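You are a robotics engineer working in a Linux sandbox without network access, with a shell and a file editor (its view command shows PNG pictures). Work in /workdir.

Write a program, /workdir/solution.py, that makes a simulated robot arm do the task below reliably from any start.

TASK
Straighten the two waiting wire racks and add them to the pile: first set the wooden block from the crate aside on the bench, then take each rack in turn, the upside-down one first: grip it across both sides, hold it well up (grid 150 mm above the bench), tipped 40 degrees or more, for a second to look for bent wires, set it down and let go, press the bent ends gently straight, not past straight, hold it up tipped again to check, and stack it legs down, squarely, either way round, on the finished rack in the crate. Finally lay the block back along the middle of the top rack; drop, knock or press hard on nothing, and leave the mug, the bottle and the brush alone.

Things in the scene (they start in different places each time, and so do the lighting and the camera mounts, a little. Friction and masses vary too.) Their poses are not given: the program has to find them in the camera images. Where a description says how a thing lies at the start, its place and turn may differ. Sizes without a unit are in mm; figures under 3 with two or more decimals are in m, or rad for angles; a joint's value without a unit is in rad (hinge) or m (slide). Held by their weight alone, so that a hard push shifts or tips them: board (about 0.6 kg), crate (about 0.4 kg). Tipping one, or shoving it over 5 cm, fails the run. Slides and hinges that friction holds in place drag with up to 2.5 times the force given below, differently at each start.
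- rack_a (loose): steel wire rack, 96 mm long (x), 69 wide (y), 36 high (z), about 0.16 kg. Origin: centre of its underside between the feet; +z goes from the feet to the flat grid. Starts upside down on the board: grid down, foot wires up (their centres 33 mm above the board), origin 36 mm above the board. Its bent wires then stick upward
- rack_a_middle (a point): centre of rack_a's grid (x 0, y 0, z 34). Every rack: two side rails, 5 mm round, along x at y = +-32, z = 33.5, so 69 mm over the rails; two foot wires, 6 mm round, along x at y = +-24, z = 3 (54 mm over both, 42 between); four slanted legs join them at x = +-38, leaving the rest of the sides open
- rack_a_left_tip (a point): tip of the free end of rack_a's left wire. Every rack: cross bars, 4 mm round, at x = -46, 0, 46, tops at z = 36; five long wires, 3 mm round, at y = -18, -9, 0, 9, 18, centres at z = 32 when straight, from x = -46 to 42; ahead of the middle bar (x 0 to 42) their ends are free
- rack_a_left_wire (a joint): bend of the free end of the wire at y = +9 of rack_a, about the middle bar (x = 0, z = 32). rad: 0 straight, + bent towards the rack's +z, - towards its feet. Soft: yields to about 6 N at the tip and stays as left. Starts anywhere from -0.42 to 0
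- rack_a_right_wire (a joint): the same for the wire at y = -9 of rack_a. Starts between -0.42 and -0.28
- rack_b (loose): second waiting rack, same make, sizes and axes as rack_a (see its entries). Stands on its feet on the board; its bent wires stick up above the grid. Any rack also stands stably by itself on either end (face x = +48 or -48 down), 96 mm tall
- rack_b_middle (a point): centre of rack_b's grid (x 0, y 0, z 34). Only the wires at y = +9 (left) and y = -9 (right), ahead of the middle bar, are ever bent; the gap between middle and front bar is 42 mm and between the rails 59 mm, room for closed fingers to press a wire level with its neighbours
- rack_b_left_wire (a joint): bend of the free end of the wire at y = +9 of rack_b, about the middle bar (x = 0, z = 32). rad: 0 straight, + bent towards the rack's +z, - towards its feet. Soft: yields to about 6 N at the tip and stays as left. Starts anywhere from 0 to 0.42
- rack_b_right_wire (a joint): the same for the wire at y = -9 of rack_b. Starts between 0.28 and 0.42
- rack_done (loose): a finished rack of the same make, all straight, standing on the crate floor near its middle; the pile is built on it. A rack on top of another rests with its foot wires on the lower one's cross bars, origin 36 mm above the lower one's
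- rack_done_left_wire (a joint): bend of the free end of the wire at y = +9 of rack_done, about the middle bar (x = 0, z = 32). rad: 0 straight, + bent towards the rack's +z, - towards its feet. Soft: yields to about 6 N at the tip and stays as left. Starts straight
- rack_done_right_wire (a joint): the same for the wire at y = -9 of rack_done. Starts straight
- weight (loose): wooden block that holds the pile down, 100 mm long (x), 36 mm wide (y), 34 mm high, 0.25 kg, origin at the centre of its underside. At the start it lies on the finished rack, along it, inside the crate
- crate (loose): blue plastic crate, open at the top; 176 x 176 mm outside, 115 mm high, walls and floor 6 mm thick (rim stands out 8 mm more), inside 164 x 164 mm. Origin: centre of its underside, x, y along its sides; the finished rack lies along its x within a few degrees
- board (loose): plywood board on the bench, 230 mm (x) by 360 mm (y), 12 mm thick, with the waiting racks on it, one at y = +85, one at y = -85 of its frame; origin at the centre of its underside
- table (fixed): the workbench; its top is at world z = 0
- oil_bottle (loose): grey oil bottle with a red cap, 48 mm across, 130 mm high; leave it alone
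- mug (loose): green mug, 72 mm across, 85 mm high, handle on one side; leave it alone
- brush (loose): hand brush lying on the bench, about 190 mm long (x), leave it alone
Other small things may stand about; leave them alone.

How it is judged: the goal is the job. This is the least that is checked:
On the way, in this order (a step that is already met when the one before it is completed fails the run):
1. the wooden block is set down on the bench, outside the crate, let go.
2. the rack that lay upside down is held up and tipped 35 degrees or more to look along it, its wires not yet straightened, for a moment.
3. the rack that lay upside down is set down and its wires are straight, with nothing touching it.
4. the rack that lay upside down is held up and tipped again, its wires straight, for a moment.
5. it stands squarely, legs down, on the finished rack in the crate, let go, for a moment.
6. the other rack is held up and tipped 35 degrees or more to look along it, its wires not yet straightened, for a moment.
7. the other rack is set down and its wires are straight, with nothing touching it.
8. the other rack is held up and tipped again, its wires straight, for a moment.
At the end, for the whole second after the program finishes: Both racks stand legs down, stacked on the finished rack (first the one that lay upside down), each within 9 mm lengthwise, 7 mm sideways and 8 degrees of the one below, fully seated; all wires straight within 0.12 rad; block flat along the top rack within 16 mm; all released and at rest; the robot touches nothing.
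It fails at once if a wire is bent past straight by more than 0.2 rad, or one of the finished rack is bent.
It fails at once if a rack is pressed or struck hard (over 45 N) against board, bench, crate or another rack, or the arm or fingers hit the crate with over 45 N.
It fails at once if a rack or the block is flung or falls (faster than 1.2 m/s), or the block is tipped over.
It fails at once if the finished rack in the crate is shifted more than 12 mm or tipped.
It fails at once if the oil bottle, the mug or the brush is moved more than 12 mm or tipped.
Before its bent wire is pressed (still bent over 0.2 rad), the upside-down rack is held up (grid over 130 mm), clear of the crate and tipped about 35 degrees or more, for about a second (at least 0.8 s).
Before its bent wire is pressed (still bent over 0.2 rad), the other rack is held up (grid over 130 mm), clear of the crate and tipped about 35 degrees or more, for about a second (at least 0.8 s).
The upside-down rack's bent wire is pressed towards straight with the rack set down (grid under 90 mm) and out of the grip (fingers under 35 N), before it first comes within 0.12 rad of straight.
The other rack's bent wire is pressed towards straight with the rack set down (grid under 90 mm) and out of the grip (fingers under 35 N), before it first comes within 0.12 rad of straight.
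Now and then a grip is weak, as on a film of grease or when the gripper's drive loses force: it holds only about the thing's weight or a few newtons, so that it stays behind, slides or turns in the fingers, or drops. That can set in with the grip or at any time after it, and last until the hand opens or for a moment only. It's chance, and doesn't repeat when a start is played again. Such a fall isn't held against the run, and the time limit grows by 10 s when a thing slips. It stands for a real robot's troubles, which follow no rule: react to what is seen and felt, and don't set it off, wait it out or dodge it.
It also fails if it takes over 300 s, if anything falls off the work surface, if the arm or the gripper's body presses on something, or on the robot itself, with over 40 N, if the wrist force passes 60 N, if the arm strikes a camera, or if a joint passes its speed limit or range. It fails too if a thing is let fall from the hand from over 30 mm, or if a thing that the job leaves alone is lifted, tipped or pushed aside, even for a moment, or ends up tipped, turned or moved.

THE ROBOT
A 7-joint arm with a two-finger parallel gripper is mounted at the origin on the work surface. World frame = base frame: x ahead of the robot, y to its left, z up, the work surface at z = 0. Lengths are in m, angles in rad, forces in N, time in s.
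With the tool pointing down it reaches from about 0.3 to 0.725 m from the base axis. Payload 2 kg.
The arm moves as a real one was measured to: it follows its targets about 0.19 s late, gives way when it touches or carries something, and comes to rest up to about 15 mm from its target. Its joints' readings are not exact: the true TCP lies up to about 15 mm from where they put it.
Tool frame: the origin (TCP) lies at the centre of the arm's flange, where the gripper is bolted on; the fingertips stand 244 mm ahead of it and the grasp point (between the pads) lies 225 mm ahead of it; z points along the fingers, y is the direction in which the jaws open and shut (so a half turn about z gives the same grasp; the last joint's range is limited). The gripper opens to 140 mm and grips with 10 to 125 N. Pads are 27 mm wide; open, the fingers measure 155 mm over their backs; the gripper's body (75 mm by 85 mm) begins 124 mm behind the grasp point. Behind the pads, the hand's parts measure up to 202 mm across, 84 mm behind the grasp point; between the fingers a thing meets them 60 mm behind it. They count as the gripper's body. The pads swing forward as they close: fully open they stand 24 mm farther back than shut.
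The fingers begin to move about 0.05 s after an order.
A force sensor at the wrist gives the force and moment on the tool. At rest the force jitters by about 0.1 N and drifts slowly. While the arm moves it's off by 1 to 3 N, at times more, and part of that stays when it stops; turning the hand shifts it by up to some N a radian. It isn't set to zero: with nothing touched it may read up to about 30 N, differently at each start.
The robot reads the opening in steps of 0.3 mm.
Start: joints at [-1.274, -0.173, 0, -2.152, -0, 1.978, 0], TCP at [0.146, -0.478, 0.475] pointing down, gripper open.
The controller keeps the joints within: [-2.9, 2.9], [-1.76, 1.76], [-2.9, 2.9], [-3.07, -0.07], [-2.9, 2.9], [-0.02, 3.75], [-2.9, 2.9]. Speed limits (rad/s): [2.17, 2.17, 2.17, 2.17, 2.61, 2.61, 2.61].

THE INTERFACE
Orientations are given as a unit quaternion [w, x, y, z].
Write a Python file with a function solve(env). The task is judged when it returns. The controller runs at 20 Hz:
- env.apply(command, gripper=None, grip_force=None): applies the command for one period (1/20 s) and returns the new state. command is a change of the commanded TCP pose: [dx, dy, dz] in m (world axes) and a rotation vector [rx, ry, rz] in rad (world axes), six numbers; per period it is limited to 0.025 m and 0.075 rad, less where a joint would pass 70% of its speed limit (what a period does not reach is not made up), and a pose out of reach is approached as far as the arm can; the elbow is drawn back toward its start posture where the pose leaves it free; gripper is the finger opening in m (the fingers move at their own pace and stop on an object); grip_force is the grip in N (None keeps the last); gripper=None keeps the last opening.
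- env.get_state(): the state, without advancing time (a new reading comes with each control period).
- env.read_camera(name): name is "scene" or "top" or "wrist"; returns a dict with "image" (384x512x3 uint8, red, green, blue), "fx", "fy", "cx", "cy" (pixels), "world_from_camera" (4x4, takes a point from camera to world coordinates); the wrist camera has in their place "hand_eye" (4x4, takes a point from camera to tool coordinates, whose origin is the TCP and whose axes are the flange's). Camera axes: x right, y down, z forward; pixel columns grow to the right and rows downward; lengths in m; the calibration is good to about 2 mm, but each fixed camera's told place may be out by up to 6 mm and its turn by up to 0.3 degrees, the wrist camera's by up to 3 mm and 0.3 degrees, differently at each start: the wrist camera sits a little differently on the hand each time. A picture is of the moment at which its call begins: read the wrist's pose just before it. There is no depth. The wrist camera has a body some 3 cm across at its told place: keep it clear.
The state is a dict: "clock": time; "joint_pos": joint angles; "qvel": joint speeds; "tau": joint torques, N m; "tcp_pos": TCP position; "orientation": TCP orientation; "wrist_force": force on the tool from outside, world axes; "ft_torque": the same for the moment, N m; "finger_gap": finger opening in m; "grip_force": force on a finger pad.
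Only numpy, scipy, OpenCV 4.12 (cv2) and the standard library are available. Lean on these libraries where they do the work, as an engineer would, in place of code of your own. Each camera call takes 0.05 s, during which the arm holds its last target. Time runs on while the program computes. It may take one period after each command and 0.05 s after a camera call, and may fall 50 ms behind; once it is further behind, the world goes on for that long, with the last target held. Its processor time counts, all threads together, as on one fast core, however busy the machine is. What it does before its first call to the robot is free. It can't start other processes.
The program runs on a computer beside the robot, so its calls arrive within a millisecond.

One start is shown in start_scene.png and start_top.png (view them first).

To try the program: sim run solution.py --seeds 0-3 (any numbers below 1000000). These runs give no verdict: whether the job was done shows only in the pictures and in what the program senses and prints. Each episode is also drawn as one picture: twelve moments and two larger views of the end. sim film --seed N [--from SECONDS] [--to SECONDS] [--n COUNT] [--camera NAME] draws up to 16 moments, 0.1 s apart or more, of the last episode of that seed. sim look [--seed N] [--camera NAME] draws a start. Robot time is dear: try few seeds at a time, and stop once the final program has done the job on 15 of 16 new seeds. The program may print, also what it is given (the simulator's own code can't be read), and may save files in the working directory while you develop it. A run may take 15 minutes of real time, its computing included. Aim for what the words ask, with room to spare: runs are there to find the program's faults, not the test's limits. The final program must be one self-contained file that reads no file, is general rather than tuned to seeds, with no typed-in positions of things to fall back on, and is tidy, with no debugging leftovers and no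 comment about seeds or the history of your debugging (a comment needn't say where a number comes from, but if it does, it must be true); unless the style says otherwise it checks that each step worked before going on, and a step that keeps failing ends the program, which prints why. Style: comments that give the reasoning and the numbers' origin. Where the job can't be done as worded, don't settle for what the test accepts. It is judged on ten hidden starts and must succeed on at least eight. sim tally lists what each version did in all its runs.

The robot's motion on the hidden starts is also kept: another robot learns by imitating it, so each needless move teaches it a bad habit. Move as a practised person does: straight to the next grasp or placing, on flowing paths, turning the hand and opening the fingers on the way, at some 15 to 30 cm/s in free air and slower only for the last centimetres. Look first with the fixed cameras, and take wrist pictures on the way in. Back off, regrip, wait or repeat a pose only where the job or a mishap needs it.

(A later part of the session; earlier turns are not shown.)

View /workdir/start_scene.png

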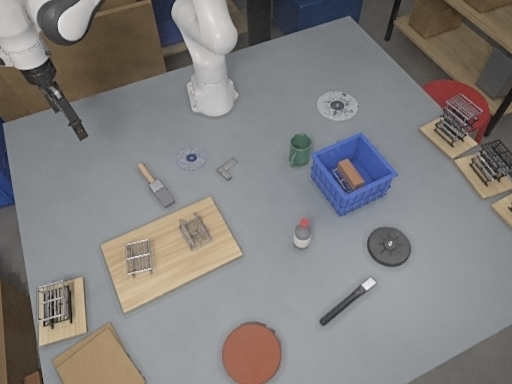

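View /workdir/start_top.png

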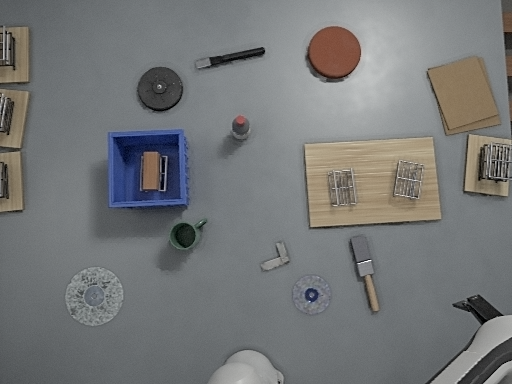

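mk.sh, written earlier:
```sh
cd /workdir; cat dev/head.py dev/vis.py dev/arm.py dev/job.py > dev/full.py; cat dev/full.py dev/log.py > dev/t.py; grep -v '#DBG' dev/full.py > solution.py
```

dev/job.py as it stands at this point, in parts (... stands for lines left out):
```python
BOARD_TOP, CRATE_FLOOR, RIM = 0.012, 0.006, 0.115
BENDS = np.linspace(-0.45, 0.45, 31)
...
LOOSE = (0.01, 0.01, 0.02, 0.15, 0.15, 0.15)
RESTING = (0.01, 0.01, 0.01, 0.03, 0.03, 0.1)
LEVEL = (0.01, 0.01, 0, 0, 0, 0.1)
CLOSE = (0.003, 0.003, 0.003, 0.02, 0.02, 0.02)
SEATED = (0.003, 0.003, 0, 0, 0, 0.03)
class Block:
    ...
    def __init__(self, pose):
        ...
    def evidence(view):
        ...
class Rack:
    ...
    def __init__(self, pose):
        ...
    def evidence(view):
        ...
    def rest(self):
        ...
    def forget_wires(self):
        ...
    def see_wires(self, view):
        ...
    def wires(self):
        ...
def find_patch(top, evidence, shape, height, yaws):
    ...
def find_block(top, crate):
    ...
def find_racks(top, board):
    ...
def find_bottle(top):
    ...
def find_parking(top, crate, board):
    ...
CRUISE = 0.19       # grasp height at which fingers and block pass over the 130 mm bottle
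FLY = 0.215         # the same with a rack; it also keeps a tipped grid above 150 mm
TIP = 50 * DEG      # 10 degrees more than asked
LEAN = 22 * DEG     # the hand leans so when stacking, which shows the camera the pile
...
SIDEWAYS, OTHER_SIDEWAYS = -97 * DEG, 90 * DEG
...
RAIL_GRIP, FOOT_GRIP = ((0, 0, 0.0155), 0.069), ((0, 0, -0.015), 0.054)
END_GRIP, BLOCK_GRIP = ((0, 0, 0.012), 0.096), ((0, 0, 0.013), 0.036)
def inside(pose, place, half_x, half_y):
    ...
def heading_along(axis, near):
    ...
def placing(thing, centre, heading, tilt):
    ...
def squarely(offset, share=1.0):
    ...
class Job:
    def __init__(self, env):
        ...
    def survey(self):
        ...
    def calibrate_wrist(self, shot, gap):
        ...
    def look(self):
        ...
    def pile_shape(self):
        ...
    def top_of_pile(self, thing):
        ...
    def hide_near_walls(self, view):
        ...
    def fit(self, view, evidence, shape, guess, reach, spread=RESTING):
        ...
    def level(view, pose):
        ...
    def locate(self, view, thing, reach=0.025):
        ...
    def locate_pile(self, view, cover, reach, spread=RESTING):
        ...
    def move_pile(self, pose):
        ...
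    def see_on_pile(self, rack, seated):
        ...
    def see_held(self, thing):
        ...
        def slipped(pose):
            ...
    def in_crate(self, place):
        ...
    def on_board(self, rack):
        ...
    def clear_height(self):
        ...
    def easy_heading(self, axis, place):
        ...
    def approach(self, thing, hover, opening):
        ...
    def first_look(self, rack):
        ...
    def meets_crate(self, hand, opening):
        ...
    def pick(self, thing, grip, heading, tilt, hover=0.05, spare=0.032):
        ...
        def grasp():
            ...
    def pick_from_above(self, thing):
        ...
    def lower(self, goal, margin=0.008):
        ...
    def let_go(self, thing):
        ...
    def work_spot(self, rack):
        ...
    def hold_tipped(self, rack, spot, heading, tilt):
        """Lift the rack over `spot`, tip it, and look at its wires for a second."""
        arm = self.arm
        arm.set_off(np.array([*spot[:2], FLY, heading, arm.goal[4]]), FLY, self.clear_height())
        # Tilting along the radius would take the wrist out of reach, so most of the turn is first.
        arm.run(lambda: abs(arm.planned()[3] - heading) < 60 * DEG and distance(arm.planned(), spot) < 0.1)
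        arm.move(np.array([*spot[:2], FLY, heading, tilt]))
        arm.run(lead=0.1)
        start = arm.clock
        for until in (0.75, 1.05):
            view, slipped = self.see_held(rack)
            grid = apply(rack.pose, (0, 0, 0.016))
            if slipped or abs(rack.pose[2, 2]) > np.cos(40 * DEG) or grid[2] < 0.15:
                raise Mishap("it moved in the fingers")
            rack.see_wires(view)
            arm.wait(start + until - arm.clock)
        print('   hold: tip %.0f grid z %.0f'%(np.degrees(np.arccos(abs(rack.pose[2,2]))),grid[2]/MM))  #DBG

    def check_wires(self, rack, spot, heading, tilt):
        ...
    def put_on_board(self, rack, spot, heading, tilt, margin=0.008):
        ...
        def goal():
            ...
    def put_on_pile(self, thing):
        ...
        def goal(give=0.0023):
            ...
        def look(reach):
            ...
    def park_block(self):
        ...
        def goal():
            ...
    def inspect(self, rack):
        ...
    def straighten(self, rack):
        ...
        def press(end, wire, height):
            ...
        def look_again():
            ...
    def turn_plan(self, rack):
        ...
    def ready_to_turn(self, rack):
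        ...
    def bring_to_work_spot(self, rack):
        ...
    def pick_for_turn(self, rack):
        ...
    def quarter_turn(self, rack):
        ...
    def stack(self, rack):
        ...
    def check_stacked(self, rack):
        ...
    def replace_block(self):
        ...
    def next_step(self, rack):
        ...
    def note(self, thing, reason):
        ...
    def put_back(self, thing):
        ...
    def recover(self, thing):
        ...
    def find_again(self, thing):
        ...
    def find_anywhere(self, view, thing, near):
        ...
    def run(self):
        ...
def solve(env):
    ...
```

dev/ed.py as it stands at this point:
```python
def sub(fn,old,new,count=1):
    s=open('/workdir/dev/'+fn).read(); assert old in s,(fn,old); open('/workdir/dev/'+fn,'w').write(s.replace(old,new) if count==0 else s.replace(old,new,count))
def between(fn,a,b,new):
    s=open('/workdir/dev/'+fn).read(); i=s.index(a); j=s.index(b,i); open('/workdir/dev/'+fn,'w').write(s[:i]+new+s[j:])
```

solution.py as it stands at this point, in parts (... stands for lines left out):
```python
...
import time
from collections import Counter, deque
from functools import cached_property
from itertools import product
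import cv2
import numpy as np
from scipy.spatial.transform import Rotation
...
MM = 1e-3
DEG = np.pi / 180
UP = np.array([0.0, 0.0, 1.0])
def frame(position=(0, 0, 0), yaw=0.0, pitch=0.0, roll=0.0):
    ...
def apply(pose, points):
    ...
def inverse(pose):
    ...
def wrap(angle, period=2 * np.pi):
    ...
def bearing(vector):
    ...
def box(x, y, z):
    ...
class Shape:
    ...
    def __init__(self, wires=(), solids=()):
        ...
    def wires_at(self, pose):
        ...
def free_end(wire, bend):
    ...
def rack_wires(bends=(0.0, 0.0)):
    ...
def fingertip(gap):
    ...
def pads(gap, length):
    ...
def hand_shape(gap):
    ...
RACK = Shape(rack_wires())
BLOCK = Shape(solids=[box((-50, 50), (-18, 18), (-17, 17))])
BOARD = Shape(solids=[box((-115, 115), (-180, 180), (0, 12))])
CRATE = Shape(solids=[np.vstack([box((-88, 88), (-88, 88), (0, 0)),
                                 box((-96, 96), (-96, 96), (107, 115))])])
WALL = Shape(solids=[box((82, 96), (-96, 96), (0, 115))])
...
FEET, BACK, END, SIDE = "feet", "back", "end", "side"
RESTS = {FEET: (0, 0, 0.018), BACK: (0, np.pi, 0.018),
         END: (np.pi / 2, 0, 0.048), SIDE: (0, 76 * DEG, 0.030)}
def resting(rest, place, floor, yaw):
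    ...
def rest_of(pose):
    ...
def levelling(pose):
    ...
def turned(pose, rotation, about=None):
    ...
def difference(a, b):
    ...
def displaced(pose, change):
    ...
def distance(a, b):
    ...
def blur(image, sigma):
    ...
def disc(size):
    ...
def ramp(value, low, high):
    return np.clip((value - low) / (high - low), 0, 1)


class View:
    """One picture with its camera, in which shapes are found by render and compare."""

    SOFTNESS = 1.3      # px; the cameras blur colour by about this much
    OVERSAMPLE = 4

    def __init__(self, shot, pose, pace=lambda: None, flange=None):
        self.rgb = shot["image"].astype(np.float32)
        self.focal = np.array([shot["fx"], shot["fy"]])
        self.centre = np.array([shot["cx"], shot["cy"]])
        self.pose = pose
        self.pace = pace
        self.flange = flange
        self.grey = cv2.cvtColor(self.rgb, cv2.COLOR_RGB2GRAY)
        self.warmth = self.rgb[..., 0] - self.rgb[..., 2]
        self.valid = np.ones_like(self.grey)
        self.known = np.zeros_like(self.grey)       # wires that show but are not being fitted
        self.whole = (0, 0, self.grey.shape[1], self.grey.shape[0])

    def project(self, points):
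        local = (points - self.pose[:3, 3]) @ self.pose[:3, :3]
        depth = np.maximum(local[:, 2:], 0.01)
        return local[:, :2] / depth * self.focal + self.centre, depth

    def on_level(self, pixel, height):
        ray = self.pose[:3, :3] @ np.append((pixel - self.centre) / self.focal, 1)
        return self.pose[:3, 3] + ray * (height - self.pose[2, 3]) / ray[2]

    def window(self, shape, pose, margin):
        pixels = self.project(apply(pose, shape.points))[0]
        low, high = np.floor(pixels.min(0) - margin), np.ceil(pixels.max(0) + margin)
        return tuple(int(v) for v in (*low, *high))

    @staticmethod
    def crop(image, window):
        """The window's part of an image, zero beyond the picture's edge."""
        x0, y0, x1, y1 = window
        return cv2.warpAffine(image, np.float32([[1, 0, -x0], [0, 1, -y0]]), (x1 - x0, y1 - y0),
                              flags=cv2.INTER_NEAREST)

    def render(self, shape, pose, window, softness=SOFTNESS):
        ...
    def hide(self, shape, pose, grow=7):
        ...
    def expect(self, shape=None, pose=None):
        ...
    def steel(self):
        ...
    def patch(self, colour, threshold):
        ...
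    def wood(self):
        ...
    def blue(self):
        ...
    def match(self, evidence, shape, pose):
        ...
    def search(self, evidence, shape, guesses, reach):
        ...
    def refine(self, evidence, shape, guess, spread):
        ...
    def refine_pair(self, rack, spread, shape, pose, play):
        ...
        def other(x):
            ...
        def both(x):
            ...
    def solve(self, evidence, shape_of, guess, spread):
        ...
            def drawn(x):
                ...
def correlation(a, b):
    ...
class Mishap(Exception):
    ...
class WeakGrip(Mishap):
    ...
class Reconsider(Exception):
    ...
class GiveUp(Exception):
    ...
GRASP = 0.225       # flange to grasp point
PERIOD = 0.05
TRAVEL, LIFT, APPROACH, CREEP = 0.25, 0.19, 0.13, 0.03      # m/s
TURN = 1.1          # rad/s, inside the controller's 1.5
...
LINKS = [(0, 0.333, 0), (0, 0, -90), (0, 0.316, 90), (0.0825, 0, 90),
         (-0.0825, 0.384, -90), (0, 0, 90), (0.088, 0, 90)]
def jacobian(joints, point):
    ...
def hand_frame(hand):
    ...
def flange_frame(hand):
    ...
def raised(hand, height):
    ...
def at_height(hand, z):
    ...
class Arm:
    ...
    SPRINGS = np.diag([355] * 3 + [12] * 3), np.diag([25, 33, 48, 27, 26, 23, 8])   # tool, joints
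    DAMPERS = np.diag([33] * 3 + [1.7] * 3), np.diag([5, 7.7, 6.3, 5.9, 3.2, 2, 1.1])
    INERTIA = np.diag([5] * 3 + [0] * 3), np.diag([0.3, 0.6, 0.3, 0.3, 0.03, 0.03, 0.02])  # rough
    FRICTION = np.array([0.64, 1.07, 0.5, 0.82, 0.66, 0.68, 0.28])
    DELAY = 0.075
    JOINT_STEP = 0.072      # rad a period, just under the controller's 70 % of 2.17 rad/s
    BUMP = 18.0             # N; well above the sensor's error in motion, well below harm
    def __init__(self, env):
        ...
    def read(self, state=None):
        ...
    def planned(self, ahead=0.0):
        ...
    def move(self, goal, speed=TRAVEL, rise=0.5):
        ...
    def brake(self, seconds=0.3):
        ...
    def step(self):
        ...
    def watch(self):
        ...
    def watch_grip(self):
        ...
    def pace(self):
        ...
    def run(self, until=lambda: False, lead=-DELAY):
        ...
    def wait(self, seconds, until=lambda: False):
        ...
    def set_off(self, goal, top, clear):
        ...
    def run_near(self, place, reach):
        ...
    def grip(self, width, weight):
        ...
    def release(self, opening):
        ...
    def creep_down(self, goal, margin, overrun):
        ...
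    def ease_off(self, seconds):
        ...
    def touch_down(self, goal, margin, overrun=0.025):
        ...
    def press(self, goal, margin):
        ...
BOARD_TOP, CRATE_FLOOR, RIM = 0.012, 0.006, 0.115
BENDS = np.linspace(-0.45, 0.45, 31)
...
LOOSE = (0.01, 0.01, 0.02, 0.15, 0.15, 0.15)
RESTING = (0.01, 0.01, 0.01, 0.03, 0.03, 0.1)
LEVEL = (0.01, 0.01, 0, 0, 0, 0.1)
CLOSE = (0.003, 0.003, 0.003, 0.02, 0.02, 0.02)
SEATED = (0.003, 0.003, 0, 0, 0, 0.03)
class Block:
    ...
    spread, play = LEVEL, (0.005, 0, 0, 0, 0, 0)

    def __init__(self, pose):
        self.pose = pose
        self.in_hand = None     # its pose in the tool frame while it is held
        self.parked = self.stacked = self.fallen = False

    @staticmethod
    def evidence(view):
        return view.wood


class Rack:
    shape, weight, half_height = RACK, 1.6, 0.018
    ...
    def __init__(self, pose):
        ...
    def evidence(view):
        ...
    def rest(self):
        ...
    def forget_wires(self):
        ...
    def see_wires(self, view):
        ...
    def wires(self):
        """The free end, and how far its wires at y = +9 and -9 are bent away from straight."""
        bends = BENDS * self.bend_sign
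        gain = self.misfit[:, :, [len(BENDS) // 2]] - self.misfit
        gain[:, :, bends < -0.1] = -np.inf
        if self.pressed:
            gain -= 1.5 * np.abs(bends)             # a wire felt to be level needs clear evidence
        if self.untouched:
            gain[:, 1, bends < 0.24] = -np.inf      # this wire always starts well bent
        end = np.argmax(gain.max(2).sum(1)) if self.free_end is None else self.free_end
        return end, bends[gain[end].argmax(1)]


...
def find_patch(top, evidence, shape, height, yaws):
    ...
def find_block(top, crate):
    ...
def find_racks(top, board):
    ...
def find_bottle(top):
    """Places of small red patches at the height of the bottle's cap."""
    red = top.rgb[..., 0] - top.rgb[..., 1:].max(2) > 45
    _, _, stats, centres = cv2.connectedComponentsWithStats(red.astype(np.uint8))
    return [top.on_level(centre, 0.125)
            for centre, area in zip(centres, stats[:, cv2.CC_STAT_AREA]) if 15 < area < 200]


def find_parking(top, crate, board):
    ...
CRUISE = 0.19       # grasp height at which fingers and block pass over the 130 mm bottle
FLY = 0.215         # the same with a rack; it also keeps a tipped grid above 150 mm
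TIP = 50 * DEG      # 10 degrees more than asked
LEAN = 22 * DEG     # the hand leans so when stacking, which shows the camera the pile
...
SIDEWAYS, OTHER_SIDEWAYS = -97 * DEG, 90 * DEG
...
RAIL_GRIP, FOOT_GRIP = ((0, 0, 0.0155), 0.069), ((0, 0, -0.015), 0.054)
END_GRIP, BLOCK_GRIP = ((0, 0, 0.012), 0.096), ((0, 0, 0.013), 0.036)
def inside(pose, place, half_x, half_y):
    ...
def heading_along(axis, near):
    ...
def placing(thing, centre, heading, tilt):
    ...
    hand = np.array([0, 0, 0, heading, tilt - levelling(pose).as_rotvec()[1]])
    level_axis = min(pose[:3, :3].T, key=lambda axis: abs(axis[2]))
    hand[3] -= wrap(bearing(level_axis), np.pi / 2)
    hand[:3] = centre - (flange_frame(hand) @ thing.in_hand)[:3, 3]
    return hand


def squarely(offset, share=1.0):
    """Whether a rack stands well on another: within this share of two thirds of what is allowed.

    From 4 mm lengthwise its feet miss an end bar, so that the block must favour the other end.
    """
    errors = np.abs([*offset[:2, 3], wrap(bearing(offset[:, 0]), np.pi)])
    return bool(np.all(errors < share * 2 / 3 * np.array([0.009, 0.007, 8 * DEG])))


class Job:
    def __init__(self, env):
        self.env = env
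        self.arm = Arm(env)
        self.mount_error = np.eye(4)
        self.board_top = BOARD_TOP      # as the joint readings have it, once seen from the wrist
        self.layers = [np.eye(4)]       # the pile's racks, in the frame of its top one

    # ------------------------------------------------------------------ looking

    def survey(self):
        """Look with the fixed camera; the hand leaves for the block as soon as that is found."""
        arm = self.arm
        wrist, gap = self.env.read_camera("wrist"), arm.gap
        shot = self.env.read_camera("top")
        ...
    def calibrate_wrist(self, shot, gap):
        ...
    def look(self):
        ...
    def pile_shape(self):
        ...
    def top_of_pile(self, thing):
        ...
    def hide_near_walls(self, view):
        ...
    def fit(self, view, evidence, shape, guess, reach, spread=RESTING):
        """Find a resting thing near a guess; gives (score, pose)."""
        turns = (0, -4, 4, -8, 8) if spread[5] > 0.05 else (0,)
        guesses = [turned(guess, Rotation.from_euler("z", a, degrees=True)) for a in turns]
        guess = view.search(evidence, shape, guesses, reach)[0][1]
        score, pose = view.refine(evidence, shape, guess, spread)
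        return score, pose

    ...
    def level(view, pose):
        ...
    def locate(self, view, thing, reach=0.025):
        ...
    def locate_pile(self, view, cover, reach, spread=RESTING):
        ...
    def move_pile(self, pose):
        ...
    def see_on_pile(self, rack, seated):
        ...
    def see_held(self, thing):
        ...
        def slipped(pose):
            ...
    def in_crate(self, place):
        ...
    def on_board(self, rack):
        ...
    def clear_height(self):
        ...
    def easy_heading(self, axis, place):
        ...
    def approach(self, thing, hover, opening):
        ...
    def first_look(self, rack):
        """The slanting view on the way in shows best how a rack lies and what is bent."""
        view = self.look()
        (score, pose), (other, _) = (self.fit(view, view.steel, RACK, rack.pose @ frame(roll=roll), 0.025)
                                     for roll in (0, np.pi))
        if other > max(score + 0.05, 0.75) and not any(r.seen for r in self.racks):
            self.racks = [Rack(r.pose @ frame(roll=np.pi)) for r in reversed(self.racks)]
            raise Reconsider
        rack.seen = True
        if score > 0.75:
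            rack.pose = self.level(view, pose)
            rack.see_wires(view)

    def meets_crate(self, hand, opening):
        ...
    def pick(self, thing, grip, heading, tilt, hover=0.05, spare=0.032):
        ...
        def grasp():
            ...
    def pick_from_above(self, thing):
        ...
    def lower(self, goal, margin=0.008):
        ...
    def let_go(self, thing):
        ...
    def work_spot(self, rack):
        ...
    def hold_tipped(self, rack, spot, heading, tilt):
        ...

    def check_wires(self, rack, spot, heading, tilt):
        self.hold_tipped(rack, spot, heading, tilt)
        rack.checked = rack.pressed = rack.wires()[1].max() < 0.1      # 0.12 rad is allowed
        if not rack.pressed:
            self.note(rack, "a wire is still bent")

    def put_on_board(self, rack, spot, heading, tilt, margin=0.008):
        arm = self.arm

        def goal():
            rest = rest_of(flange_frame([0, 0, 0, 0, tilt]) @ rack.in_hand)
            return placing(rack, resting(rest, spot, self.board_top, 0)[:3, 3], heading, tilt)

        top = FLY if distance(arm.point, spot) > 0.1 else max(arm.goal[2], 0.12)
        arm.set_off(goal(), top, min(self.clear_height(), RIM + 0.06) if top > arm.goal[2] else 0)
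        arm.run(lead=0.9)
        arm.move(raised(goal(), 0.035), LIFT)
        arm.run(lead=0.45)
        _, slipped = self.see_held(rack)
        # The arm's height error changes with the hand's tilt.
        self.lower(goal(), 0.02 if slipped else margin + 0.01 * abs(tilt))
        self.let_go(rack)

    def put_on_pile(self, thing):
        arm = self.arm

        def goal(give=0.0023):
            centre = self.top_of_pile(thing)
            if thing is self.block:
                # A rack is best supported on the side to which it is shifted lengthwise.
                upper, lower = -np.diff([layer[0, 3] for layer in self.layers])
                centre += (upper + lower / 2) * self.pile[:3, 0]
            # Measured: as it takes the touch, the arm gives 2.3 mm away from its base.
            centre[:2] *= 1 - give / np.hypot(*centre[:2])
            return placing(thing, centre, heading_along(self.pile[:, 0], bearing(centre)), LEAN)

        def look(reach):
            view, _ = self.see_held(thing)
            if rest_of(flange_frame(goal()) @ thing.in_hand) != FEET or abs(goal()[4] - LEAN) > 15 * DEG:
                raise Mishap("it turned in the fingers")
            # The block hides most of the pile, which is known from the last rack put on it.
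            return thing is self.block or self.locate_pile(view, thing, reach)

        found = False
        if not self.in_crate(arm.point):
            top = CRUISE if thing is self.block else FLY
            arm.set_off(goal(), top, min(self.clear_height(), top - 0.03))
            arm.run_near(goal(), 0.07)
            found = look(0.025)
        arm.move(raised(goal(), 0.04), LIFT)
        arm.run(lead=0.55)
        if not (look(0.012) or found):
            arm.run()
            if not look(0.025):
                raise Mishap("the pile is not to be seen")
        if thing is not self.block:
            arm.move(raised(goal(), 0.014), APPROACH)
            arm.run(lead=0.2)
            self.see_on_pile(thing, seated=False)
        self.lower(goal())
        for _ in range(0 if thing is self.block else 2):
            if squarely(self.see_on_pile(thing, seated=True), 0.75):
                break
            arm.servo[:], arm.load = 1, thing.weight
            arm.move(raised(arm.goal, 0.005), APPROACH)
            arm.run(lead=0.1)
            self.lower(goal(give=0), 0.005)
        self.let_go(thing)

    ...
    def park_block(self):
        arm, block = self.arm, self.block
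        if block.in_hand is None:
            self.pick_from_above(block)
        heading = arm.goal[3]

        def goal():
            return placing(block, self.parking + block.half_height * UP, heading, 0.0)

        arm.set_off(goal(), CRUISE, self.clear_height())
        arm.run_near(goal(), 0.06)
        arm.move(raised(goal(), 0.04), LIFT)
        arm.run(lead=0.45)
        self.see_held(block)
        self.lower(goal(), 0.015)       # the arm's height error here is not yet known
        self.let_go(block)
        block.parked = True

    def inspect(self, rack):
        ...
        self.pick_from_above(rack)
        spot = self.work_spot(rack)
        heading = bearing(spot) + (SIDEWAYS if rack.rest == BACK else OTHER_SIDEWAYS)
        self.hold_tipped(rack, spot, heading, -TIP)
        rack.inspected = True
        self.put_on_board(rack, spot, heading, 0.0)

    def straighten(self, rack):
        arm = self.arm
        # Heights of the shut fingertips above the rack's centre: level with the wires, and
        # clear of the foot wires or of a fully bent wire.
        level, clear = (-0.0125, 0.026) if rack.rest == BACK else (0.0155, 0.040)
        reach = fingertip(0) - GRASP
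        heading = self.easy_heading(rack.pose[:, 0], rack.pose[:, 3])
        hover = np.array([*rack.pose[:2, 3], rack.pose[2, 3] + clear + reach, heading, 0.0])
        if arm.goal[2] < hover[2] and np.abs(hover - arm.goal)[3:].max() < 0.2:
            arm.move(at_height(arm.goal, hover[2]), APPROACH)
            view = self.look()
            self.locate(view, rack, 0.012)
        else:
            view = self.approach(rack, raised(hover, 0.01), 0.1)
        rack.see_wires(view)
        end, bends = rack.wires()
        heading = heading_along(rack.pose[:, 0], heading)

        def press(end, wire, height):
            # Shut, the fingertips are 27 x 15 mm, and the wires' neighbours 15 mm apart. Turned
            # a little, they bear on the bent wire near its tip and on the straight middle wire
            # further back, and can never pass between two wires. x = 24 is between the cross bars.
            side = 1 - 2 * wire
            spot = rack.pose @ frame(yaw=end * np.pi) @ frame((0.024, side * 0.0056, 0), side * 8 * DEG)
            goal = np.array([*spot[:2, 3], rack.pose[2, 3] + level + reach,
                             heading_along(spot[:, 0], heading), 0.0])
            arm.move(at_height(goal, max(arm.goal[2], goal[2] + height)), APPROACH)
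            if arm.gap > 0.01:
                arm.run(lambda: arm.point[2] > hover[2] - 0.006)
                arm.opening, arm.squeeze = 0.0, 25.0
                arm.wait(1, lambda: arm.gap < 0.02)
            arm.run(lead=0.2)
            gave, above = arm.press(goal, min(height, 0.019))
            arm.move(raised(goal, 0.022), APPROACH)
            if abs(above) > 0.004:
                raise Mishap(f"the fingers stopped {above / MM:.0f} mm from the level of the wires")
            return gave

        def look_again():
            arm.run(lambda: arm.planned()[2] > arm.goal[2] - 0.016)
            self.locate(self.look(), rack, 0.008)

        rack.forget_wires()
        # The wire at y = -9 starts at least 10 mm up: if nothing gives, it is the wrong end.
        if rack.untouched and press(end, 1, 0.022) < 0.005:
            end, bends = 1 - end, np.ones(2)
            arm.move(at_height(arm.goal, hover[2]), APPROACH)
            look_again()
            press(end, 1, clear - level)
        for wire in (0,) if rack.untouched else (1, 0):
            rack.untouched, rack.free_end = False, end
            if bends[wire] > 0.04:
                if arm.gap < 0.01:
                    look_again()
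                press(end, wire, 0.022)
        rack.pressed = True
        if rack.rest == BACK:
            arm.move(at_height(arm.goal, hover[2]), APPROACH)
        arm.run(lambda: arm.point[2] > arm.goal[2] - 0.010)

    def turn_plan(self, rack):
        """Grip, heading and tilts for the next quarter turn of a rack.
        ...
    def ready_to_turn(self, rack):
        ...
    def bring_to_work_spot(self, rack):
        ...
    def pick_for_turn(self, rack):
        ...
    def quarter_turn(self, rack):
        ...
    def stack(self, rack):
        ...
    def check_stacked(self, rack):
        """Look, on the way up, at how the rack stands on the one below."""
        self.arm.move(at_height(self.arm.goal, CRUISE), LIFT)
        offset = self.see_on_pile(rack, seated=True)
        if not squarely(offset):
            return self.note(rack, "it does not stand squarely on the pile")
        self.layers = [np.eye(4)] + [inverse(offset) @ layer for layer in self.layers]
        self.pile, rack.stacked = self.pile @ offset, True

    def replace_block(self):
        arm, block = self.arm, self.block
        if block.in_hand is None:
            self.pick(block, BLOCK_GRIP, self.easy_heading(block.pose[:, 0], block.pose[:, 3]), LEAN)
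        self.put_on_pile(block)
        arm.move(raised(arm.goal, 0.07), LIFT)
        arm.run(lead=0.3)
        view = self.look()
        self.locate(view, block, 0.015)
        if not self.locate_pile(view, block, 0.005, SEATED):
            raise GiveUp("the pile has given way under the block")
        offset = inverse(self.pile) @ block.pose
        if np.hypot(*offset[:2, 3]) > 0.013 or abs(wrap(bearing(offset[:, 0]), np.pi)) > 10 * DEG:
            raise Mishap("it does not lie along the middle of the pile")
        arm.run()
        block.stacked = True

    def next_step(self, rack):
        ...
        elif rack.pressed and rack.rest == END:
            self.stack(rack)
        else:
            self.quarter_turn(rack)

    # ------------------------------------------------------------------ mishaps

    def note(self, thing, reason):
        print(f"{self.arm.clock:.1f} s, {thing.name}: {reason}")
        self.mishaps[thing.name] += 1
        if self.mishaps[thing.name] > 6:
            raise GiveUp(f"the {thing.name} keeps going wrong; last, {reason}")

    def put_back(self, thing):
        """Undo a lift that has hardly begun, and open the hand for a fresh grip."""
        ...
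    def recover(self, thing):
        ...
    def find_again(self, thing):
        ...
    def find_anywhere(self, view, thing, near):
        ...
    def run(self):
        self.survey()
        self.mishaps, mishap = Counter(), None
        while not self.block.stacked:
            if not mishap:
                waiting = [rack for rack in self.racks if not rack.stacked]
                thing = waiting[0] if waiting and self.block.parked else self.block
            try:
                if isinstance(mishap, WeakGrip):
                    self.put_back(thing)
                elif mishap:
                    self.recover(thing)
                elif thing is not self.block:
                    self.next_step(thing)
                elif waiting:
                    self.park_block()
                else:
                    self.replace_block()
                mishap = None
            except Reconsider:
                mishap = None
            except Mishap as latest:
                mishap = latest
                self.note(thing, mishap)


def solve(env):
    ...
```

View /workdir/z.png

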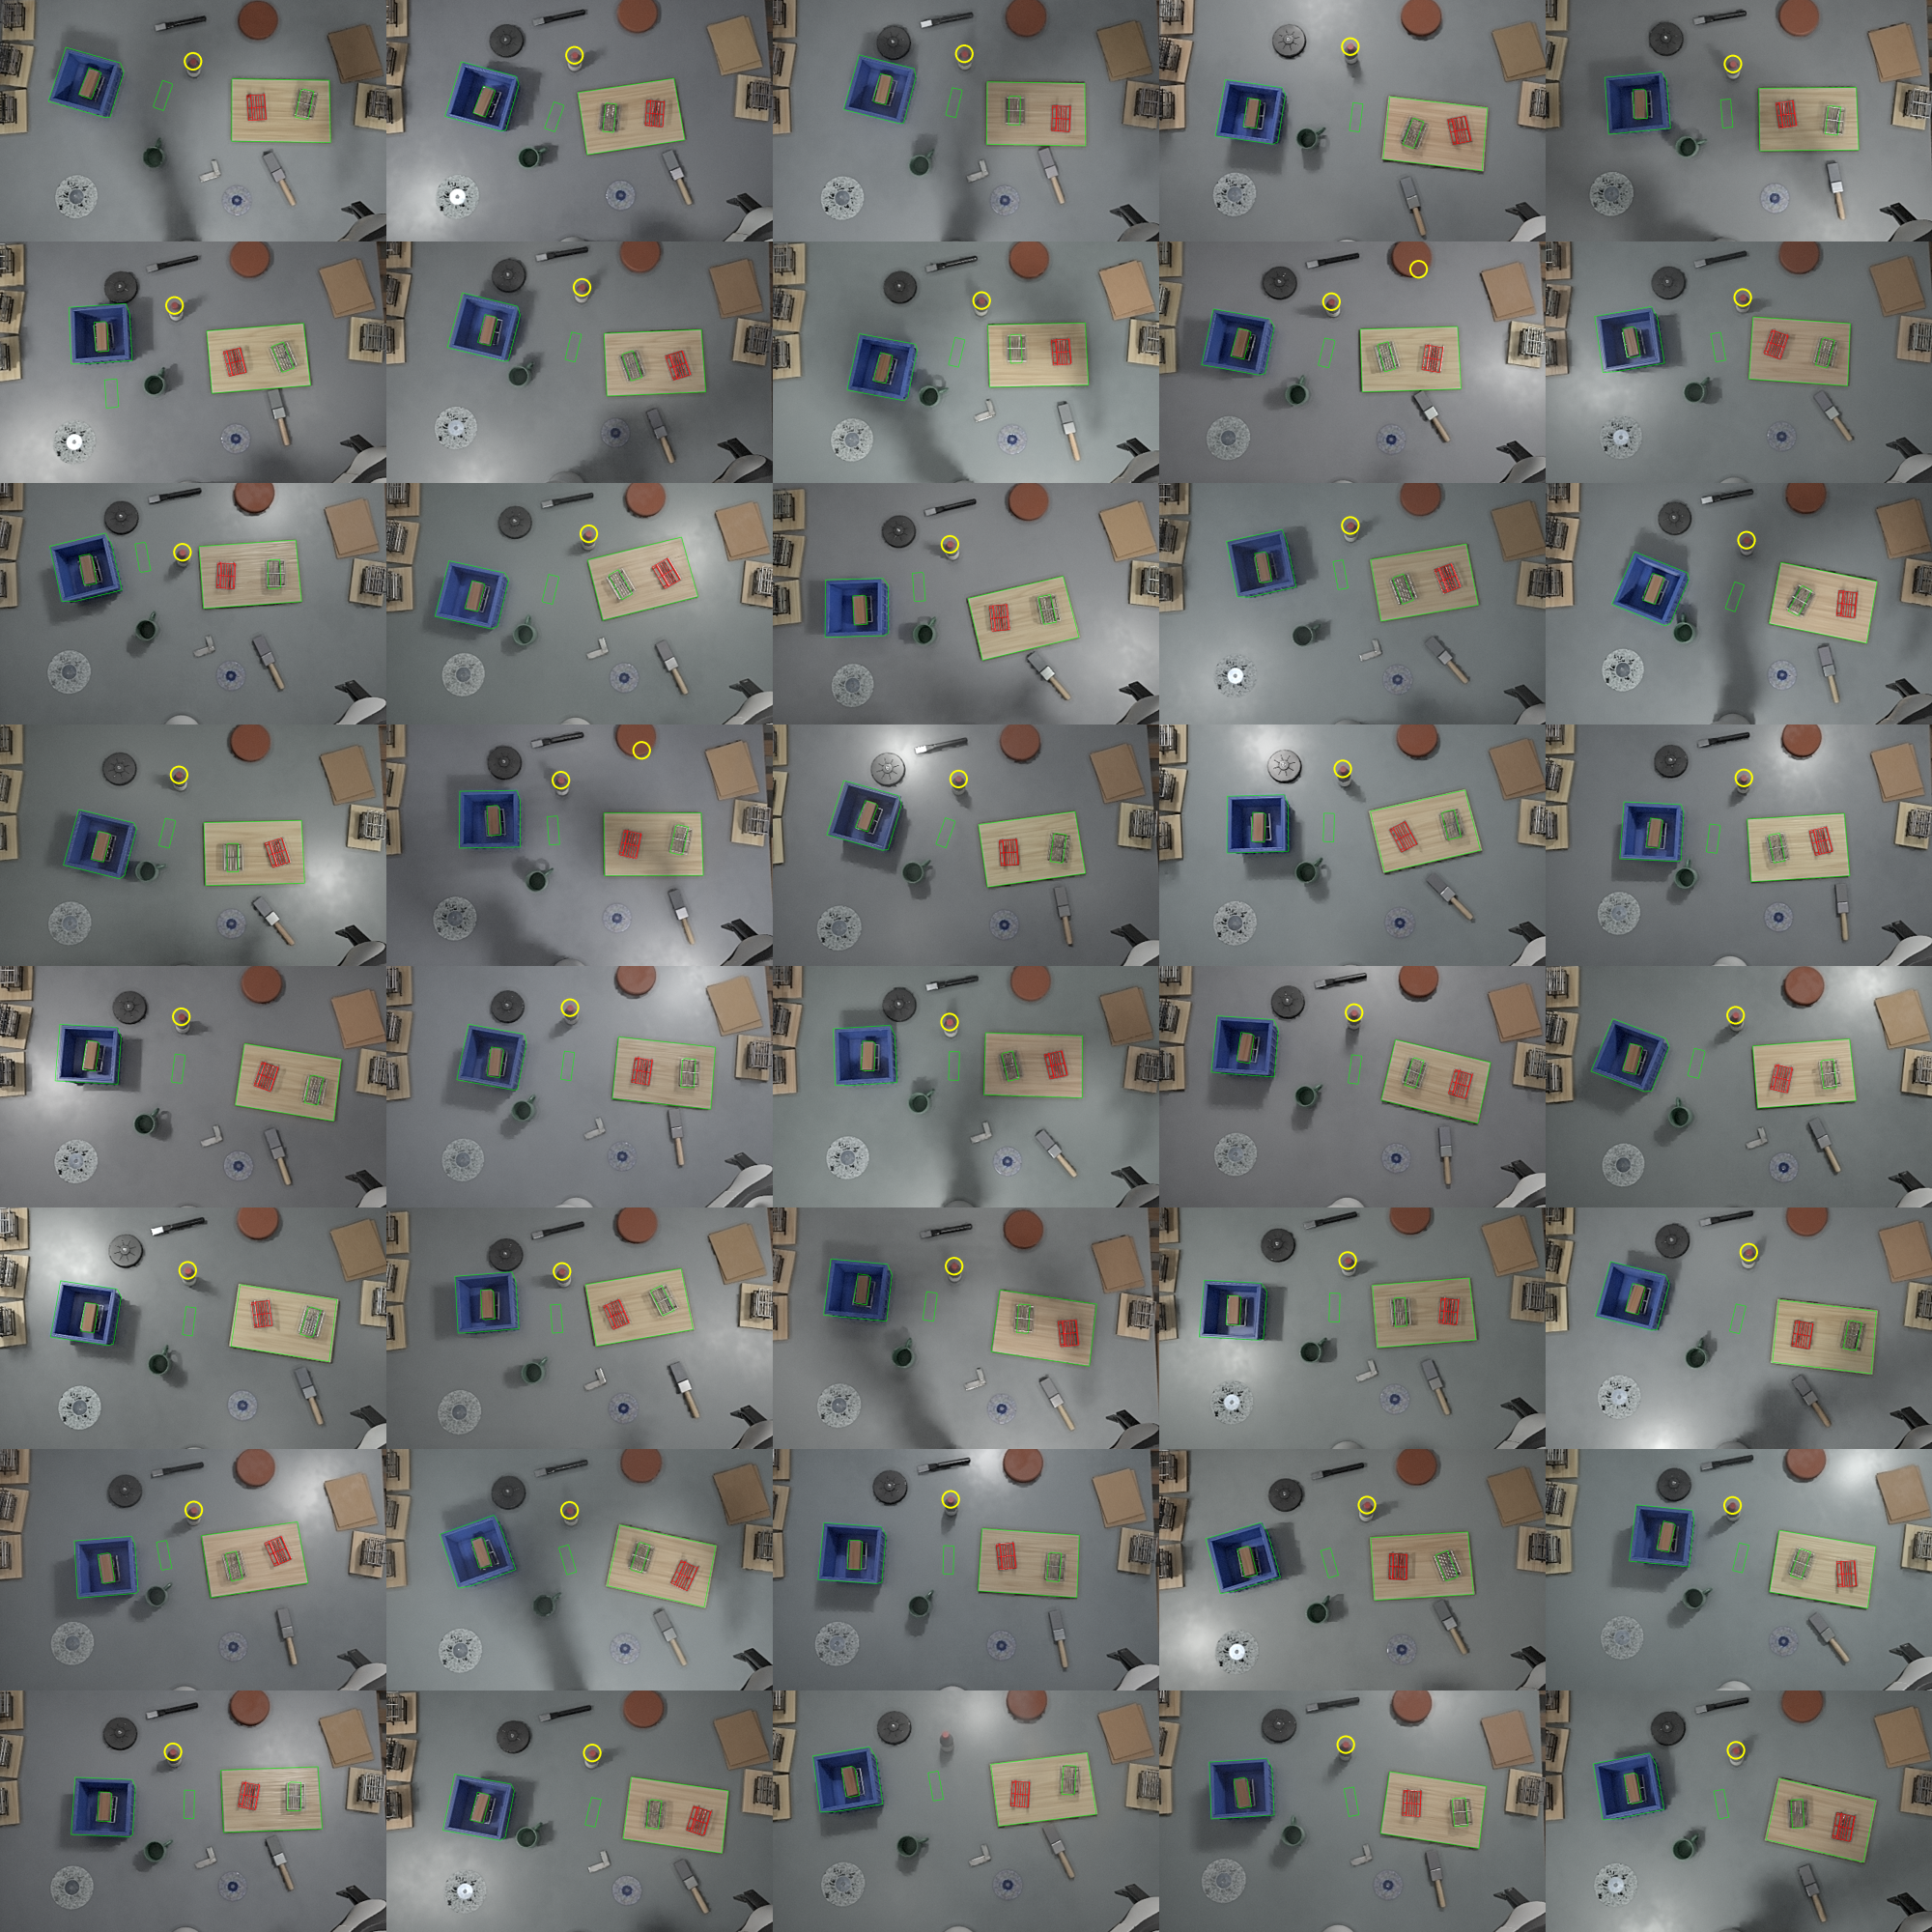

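```bash
cd /workdir && cat > dev/e7.py <<'E'
from ed import *
sub('job.py','top.rgb[..., 1:].max(2) > 45','top.rgb[..., 1:].max(2) > 0.3 * top.grey + 8')
between('job.py','''        score, pose = view.refine(evidence, shape, guess, spread)
        print('   fit''','''    @staticmethod
    def level''','''        return view.refine(evidence, shape, guess, spread)

''')
sub('job.py','''            self.racks = [Rack(r.pose @ frame(roll=np.pi)) for r in reversed(self.racks)]
''','''            # The top camera had them the wrong way round: this is the standing one.
            self.racks = [Rack(r.pose @ frame(roll=np.pi)) for r in reversed(self.racks)]
            self.racks[1].seen = True
''')
sub('job.py','''            if abs(above) > 0.004:
''','''            if gave > 0.005:
                rack.untouched, rack.free_end = False, end
            if abs(above) > 0.004:
''')
sub('job.py','''            return gave

''','''            self.report(rack, f"wire at y = {9 * side:+} pressed down by {gave / MM:.0f} mm")

''')
between('job.py','''        rack.forget_wires()
        # The wire at''','''        rack.pressed = True
''','''        rack.forget_wires()
        bent = [wire for wire in (1, 0) if bends[wire] > 0.04]
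        if rack.untouched:
            press(end, bent.pop(0), 0.022)
        if rack.untouched:
            # The wire at y = -9 starts at least 10 mm up. Nothing gave, so it is at the other end.
            end, bent, rack.untouched = 1 - end, [0], False
            arm.move(at_height(arm.goal, hover[2]), APPROACH)
            look_again()
            press(end, 1, clear - level)
        for wire in bent:
            if arm.gap < 0.01:
                look_again()
            press(end, wire, 0.022)
''')
sub('job.py','''    def straighten(self, rack):
''','''    def straighten(self, rack):
        """Press each bent wire level with its neighbour, with the fingers shut."""
''')
between('job.py',"        print('   hold: tip",'    def put_on_board','''        bends = rack.wires()[1]
        self.report(rack, f"held tipped {np.arccos(abs(rack.pose[2, 2])) / DEG:.0f} degrees, "
                    f"{grid[2] / MM:.0f} mm up; wires look bent by {bends[0]:.2f} and {bends[1]:.2f} rad")
        return bends

    def check_wires(self, rack, spot, heading, tilt):
        bends = self.hold_tipped(rack, spot, heading, tilt)
        rack.checked = rack.pressed = bends.max() < 0.1     # 0.12 rad is allowed
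        if not rack.pressed:
            self.note(rack, "a wire is still bent")

''')
sub('job.py','''        self.pile, rack.stacked = self.pile @ offset, True
''','''        self.pile, rack.stacked = self.pile @ offset, True
        self.report_place(rack, offset)
''')
sub('job.py','''        if np.hypot(*offset[:2, 3]) > 0.013 or abs(wrap(bearing(offset[:, 0]), np.pi)) > 10 * DEG:
''','''        if np.hypot(*offset[:2, 3]) > 0.013 or abs(askew(offset)) > 10 * DEG:     # 16 mm is allowed
''')
sub('job.py','''        block.stacked = True
''','''        block.stacked = True
        self.report_place(block, offset)
''')
sub('job.py','''def squarely(''','''def askew(offset):
    return wrap(bearing(offset[:, 0]), np.pi)


def squarely(''')
sub('job.py','np.abs([*offset[:2, 3], wrap(bearing(offset[:, 0]), np.pi)])','np.abs([*offset[:2, 3], askew(offset)])')
sub('job.py','''        block.parked = True
''','''        block.parked = True
        self.report(block, "set down on the bench")
''')
sub('job.py','''    def note(self, thing, reason):
        print(f"{self.arm.clock:.1f} s, {thing.name}: {reason}")
''','''    def note(self, thing, reason):
        self.report(thing, f"MISHAP, {reason}")
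''')
sub('job.py','''    # ------------------------------------------------------------------ looking
''','''    def report(self, thing, text):
        print(f"{self.arm.clock:5.1f} s, {thing.name}: {text}")

    def report_place(self, thing, offset):
        self.report(thing, f"on the pile, off by {offset[0, 3] / MM:.1f} mm lengthwise, "
                    f"{offset[1, 3] / MM:.1f} mm sideways and {askew(offset) / DEG:.1f} degrees")

    # ------------------------------------------------------------------ looking
''')
sub('job.py','''        self.layers = [np.eye(4)]       # the pile's racks, in the frame of its top one
''','''        self.layers = [np.eye(4)]       # the pile's racks, in the frame of its top one
        self.mishaps = Counter()
''')
sub('job.py','self.mishaps, mishap = Counter(), None','mishap = None')
sub('job.py','''        for _ in range(0 if thing is self.block else 2):
''','''        # A rack that lands askew is put right while it is still held.
        for _ in range(0 if thing is self.block else 2):
''')
sub('job.py','''            arm.servo[:], arm.load = 1, thing.weight
''','''            self.report(thing, "lifted a little to square it")
            arm.servo[:], arm.load = 1, thing.weight
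''')
sub('job.py','''        return end, bends[gain[end].argmax(1)]''','''        return end, np.abs(bends[gain[end].argmax(1)])''')
E
cd dev && python3 e7.py && cd .. && sh dev/mk.sh && sed -n '/def hold_tipped/,/def park_block/p' solution.py; awk 'length>110{print FILENAME": "FNR": "length}' solution.py; wc -l solution.py; python3 - <<'E'
import sys,pickle; sys.path.insert(0,'/workdir/dev')
from full import *
S,P,N=pickle.load(open('/workdir/data/run_s10a.pkl','rb')); r=[r for n,s,r in P if n=='top'][0]
for seed in range(4,44):
    top=View(dict(r,image=cv2.imread('/workdir/looks/top_%d.png'%seed)[:,:,::-1]),np.array(r['world_from_camera']))
    b=find_bottle(top)
    if len(b)!=1: print(seed,np.round([p[:2] for p in b],2).tolist())
E
```

```text
    def hold_tipped(self, rack, spot, heading, tilt):
        """Lift the rack over `spot`, tip it, and look at its wires for a second."""
        arm = self.arm
        arm.set_off(np.array([*spot[:2], FLY, heading, arm.goal[4]]), FLY, self.clear_height())
        # Tilting along the radius would take the wrist out of reach, so most of the turn is first.
        arm.run(lambda: abs(arm.planned()[3] - heading) < 60 * DEG and distance(arm.planned(), spot) < 0.1)
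        arm.move(np.array([*spot[:2], FLY, heading, tilt]))
        arm.run(lead=0.1)
        start = arm.clock
        for until in (0.75, 1.05):
            view, slipped = self.see_held(rack)
            grid = apply(rack.pose, (0, 0, 0.016))
            if slipped or abs(rack.pose[2, 2]) > np.cos(40 * DEG) or grid[2] < 0.15:
                raise Mishap("it moved in the fingers")
            rack.see_wires(view)
            arm.wait(start + until - arm.clock)
        bends = rack.wires()[1]
        self.report(rack, f"held tipped {np.arccos(abs(rack.pose[2, 2])) / DEG:.0f} degrees, "
                    f"{grid[2] / MM:.0f} mm up; wires look bent by {bends[0]:.2f} and {bends[1]:.2f} rad")
        return bends

    def check_wires(self, rack, spot, heading, tilt):
        bends = self.hold_tipped(rack, spot, heading, tilt)
        rack.checked = rack.pressed = bends.max() < 0.1     # 0.12 rad is allowed
        if not rack.pressed:
            self.note(rack, "a wire is still bent")

    def put_on_board(self, rack, spot, heading, tilt, margin=0.008):
        arm = self.arm

        def goal():
            rest = rest_of(flange_frame([0, 0, 0, 0, tilt]) @ rack.in_hand)
            return placing(rack, resting(rest, spot, self.board_top, 0)[:3, 3], heading, tilt)

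        top = FLY if distance(arm.point, spot) > 0.1 else max(arm.goal[2], 0.12)
        arm.set_off(goal(), top, min(self.clear_height(), RIM + 0.06) if top > arm.goal[2] else 0)
        arm.run(lead=0.9)
        arm.move(raised(goal(), 0.035), LIFT)
        arm.run(lead=0.45)
        _, slipped = self.see_held(rack)
        # The arm's height error changes with the hand's tilt.
        self.lower(goal(), 0.02 if slipped else margin + 0.01 * abs(tilt))
        self.let_go(rack)

    def put_on_pile(self, thing):
        arm = self.arm

        def goal(give=0.0023):
            centre = self.top_of_pile(thing)
            if thing is self.block:
                # A rack is best supported on the side to which it is shifted lengthwise.
                upper, lower = -np.diff([layer[0, 3] for layer in self.layers])
                centre += (upper + lower / 2) * self.pile[:3, 0]
            # Measured: as it takes the touch, the arm gives 2.3 mm away from its base.
            centre[:2] *= 1 - give / np.hypot(*centre[:2])
            return placing(thing, centre, heading_along(self.pile[:, 0], bearing(centre)), LEAN)

        def look(reach):
            view, _ = self.see_held(thing)
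            if rest_of(flange_frame(goal()) @ thing.in_hand) != FEET or abs(goal()[4] - LEAN) > 15 * DEG:
                raise Mishap("it turned in the fingers")
            # The block hides most of the pile, which is known from the last rack put on it.
            return thing is self.block or self.locate_pile(view, thing, reach)

        found = False
        if not self.in_crate(arm.point):
            top = CRUISE if thing is self.block else FLY
            arm.set_off(goal(), top, min(self.clear_height(), top - 0.03))
            arm.run_near(goal(), 0.07)
            found = look(0.025)
        arm.move(raised(goal(), 0.04), LIFT)
        arm.run(lead=0.55)
        if not (look(0.012) or found):
            arm.run()
            if not look(0.025):
                raise Mishap("the pile is not to be seen")
        if thing is not self.block:
            arm.move(raised(goal(), 0.014), APPROACH)
            arm.run(lead=0.2)
            self.see_on_pile(thing, seated=False)
        self.lower(goal())
        # A rack that lands askew is put right while it is still held.
        for _ in range(0 if thing is self.block else 2):
            if squarely(self.see_on_pile(thing, seated=True), 0.75):
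                break
            self.report(thing, "lifted a little to square it")
            arm.servo[:], arm.load = 1, thing.weight
            arm.move(raised(arm.goal, 0.005), APPROACH)
            arm.run(lead=0.1)
            self.lower(goal(give=0), 0.005)
        self.let_go(thing)

    # -------------------------------------------------------------------- steps

    def park_block(self):
1606 solution.py
25 [[0.84, -0.17], [0.72, 0.0]]
38 [[0.88, -0.26], [0.67, -0.01]]
41 []
42 [[0.89, -0.25], [0.68, -0.01]]
```

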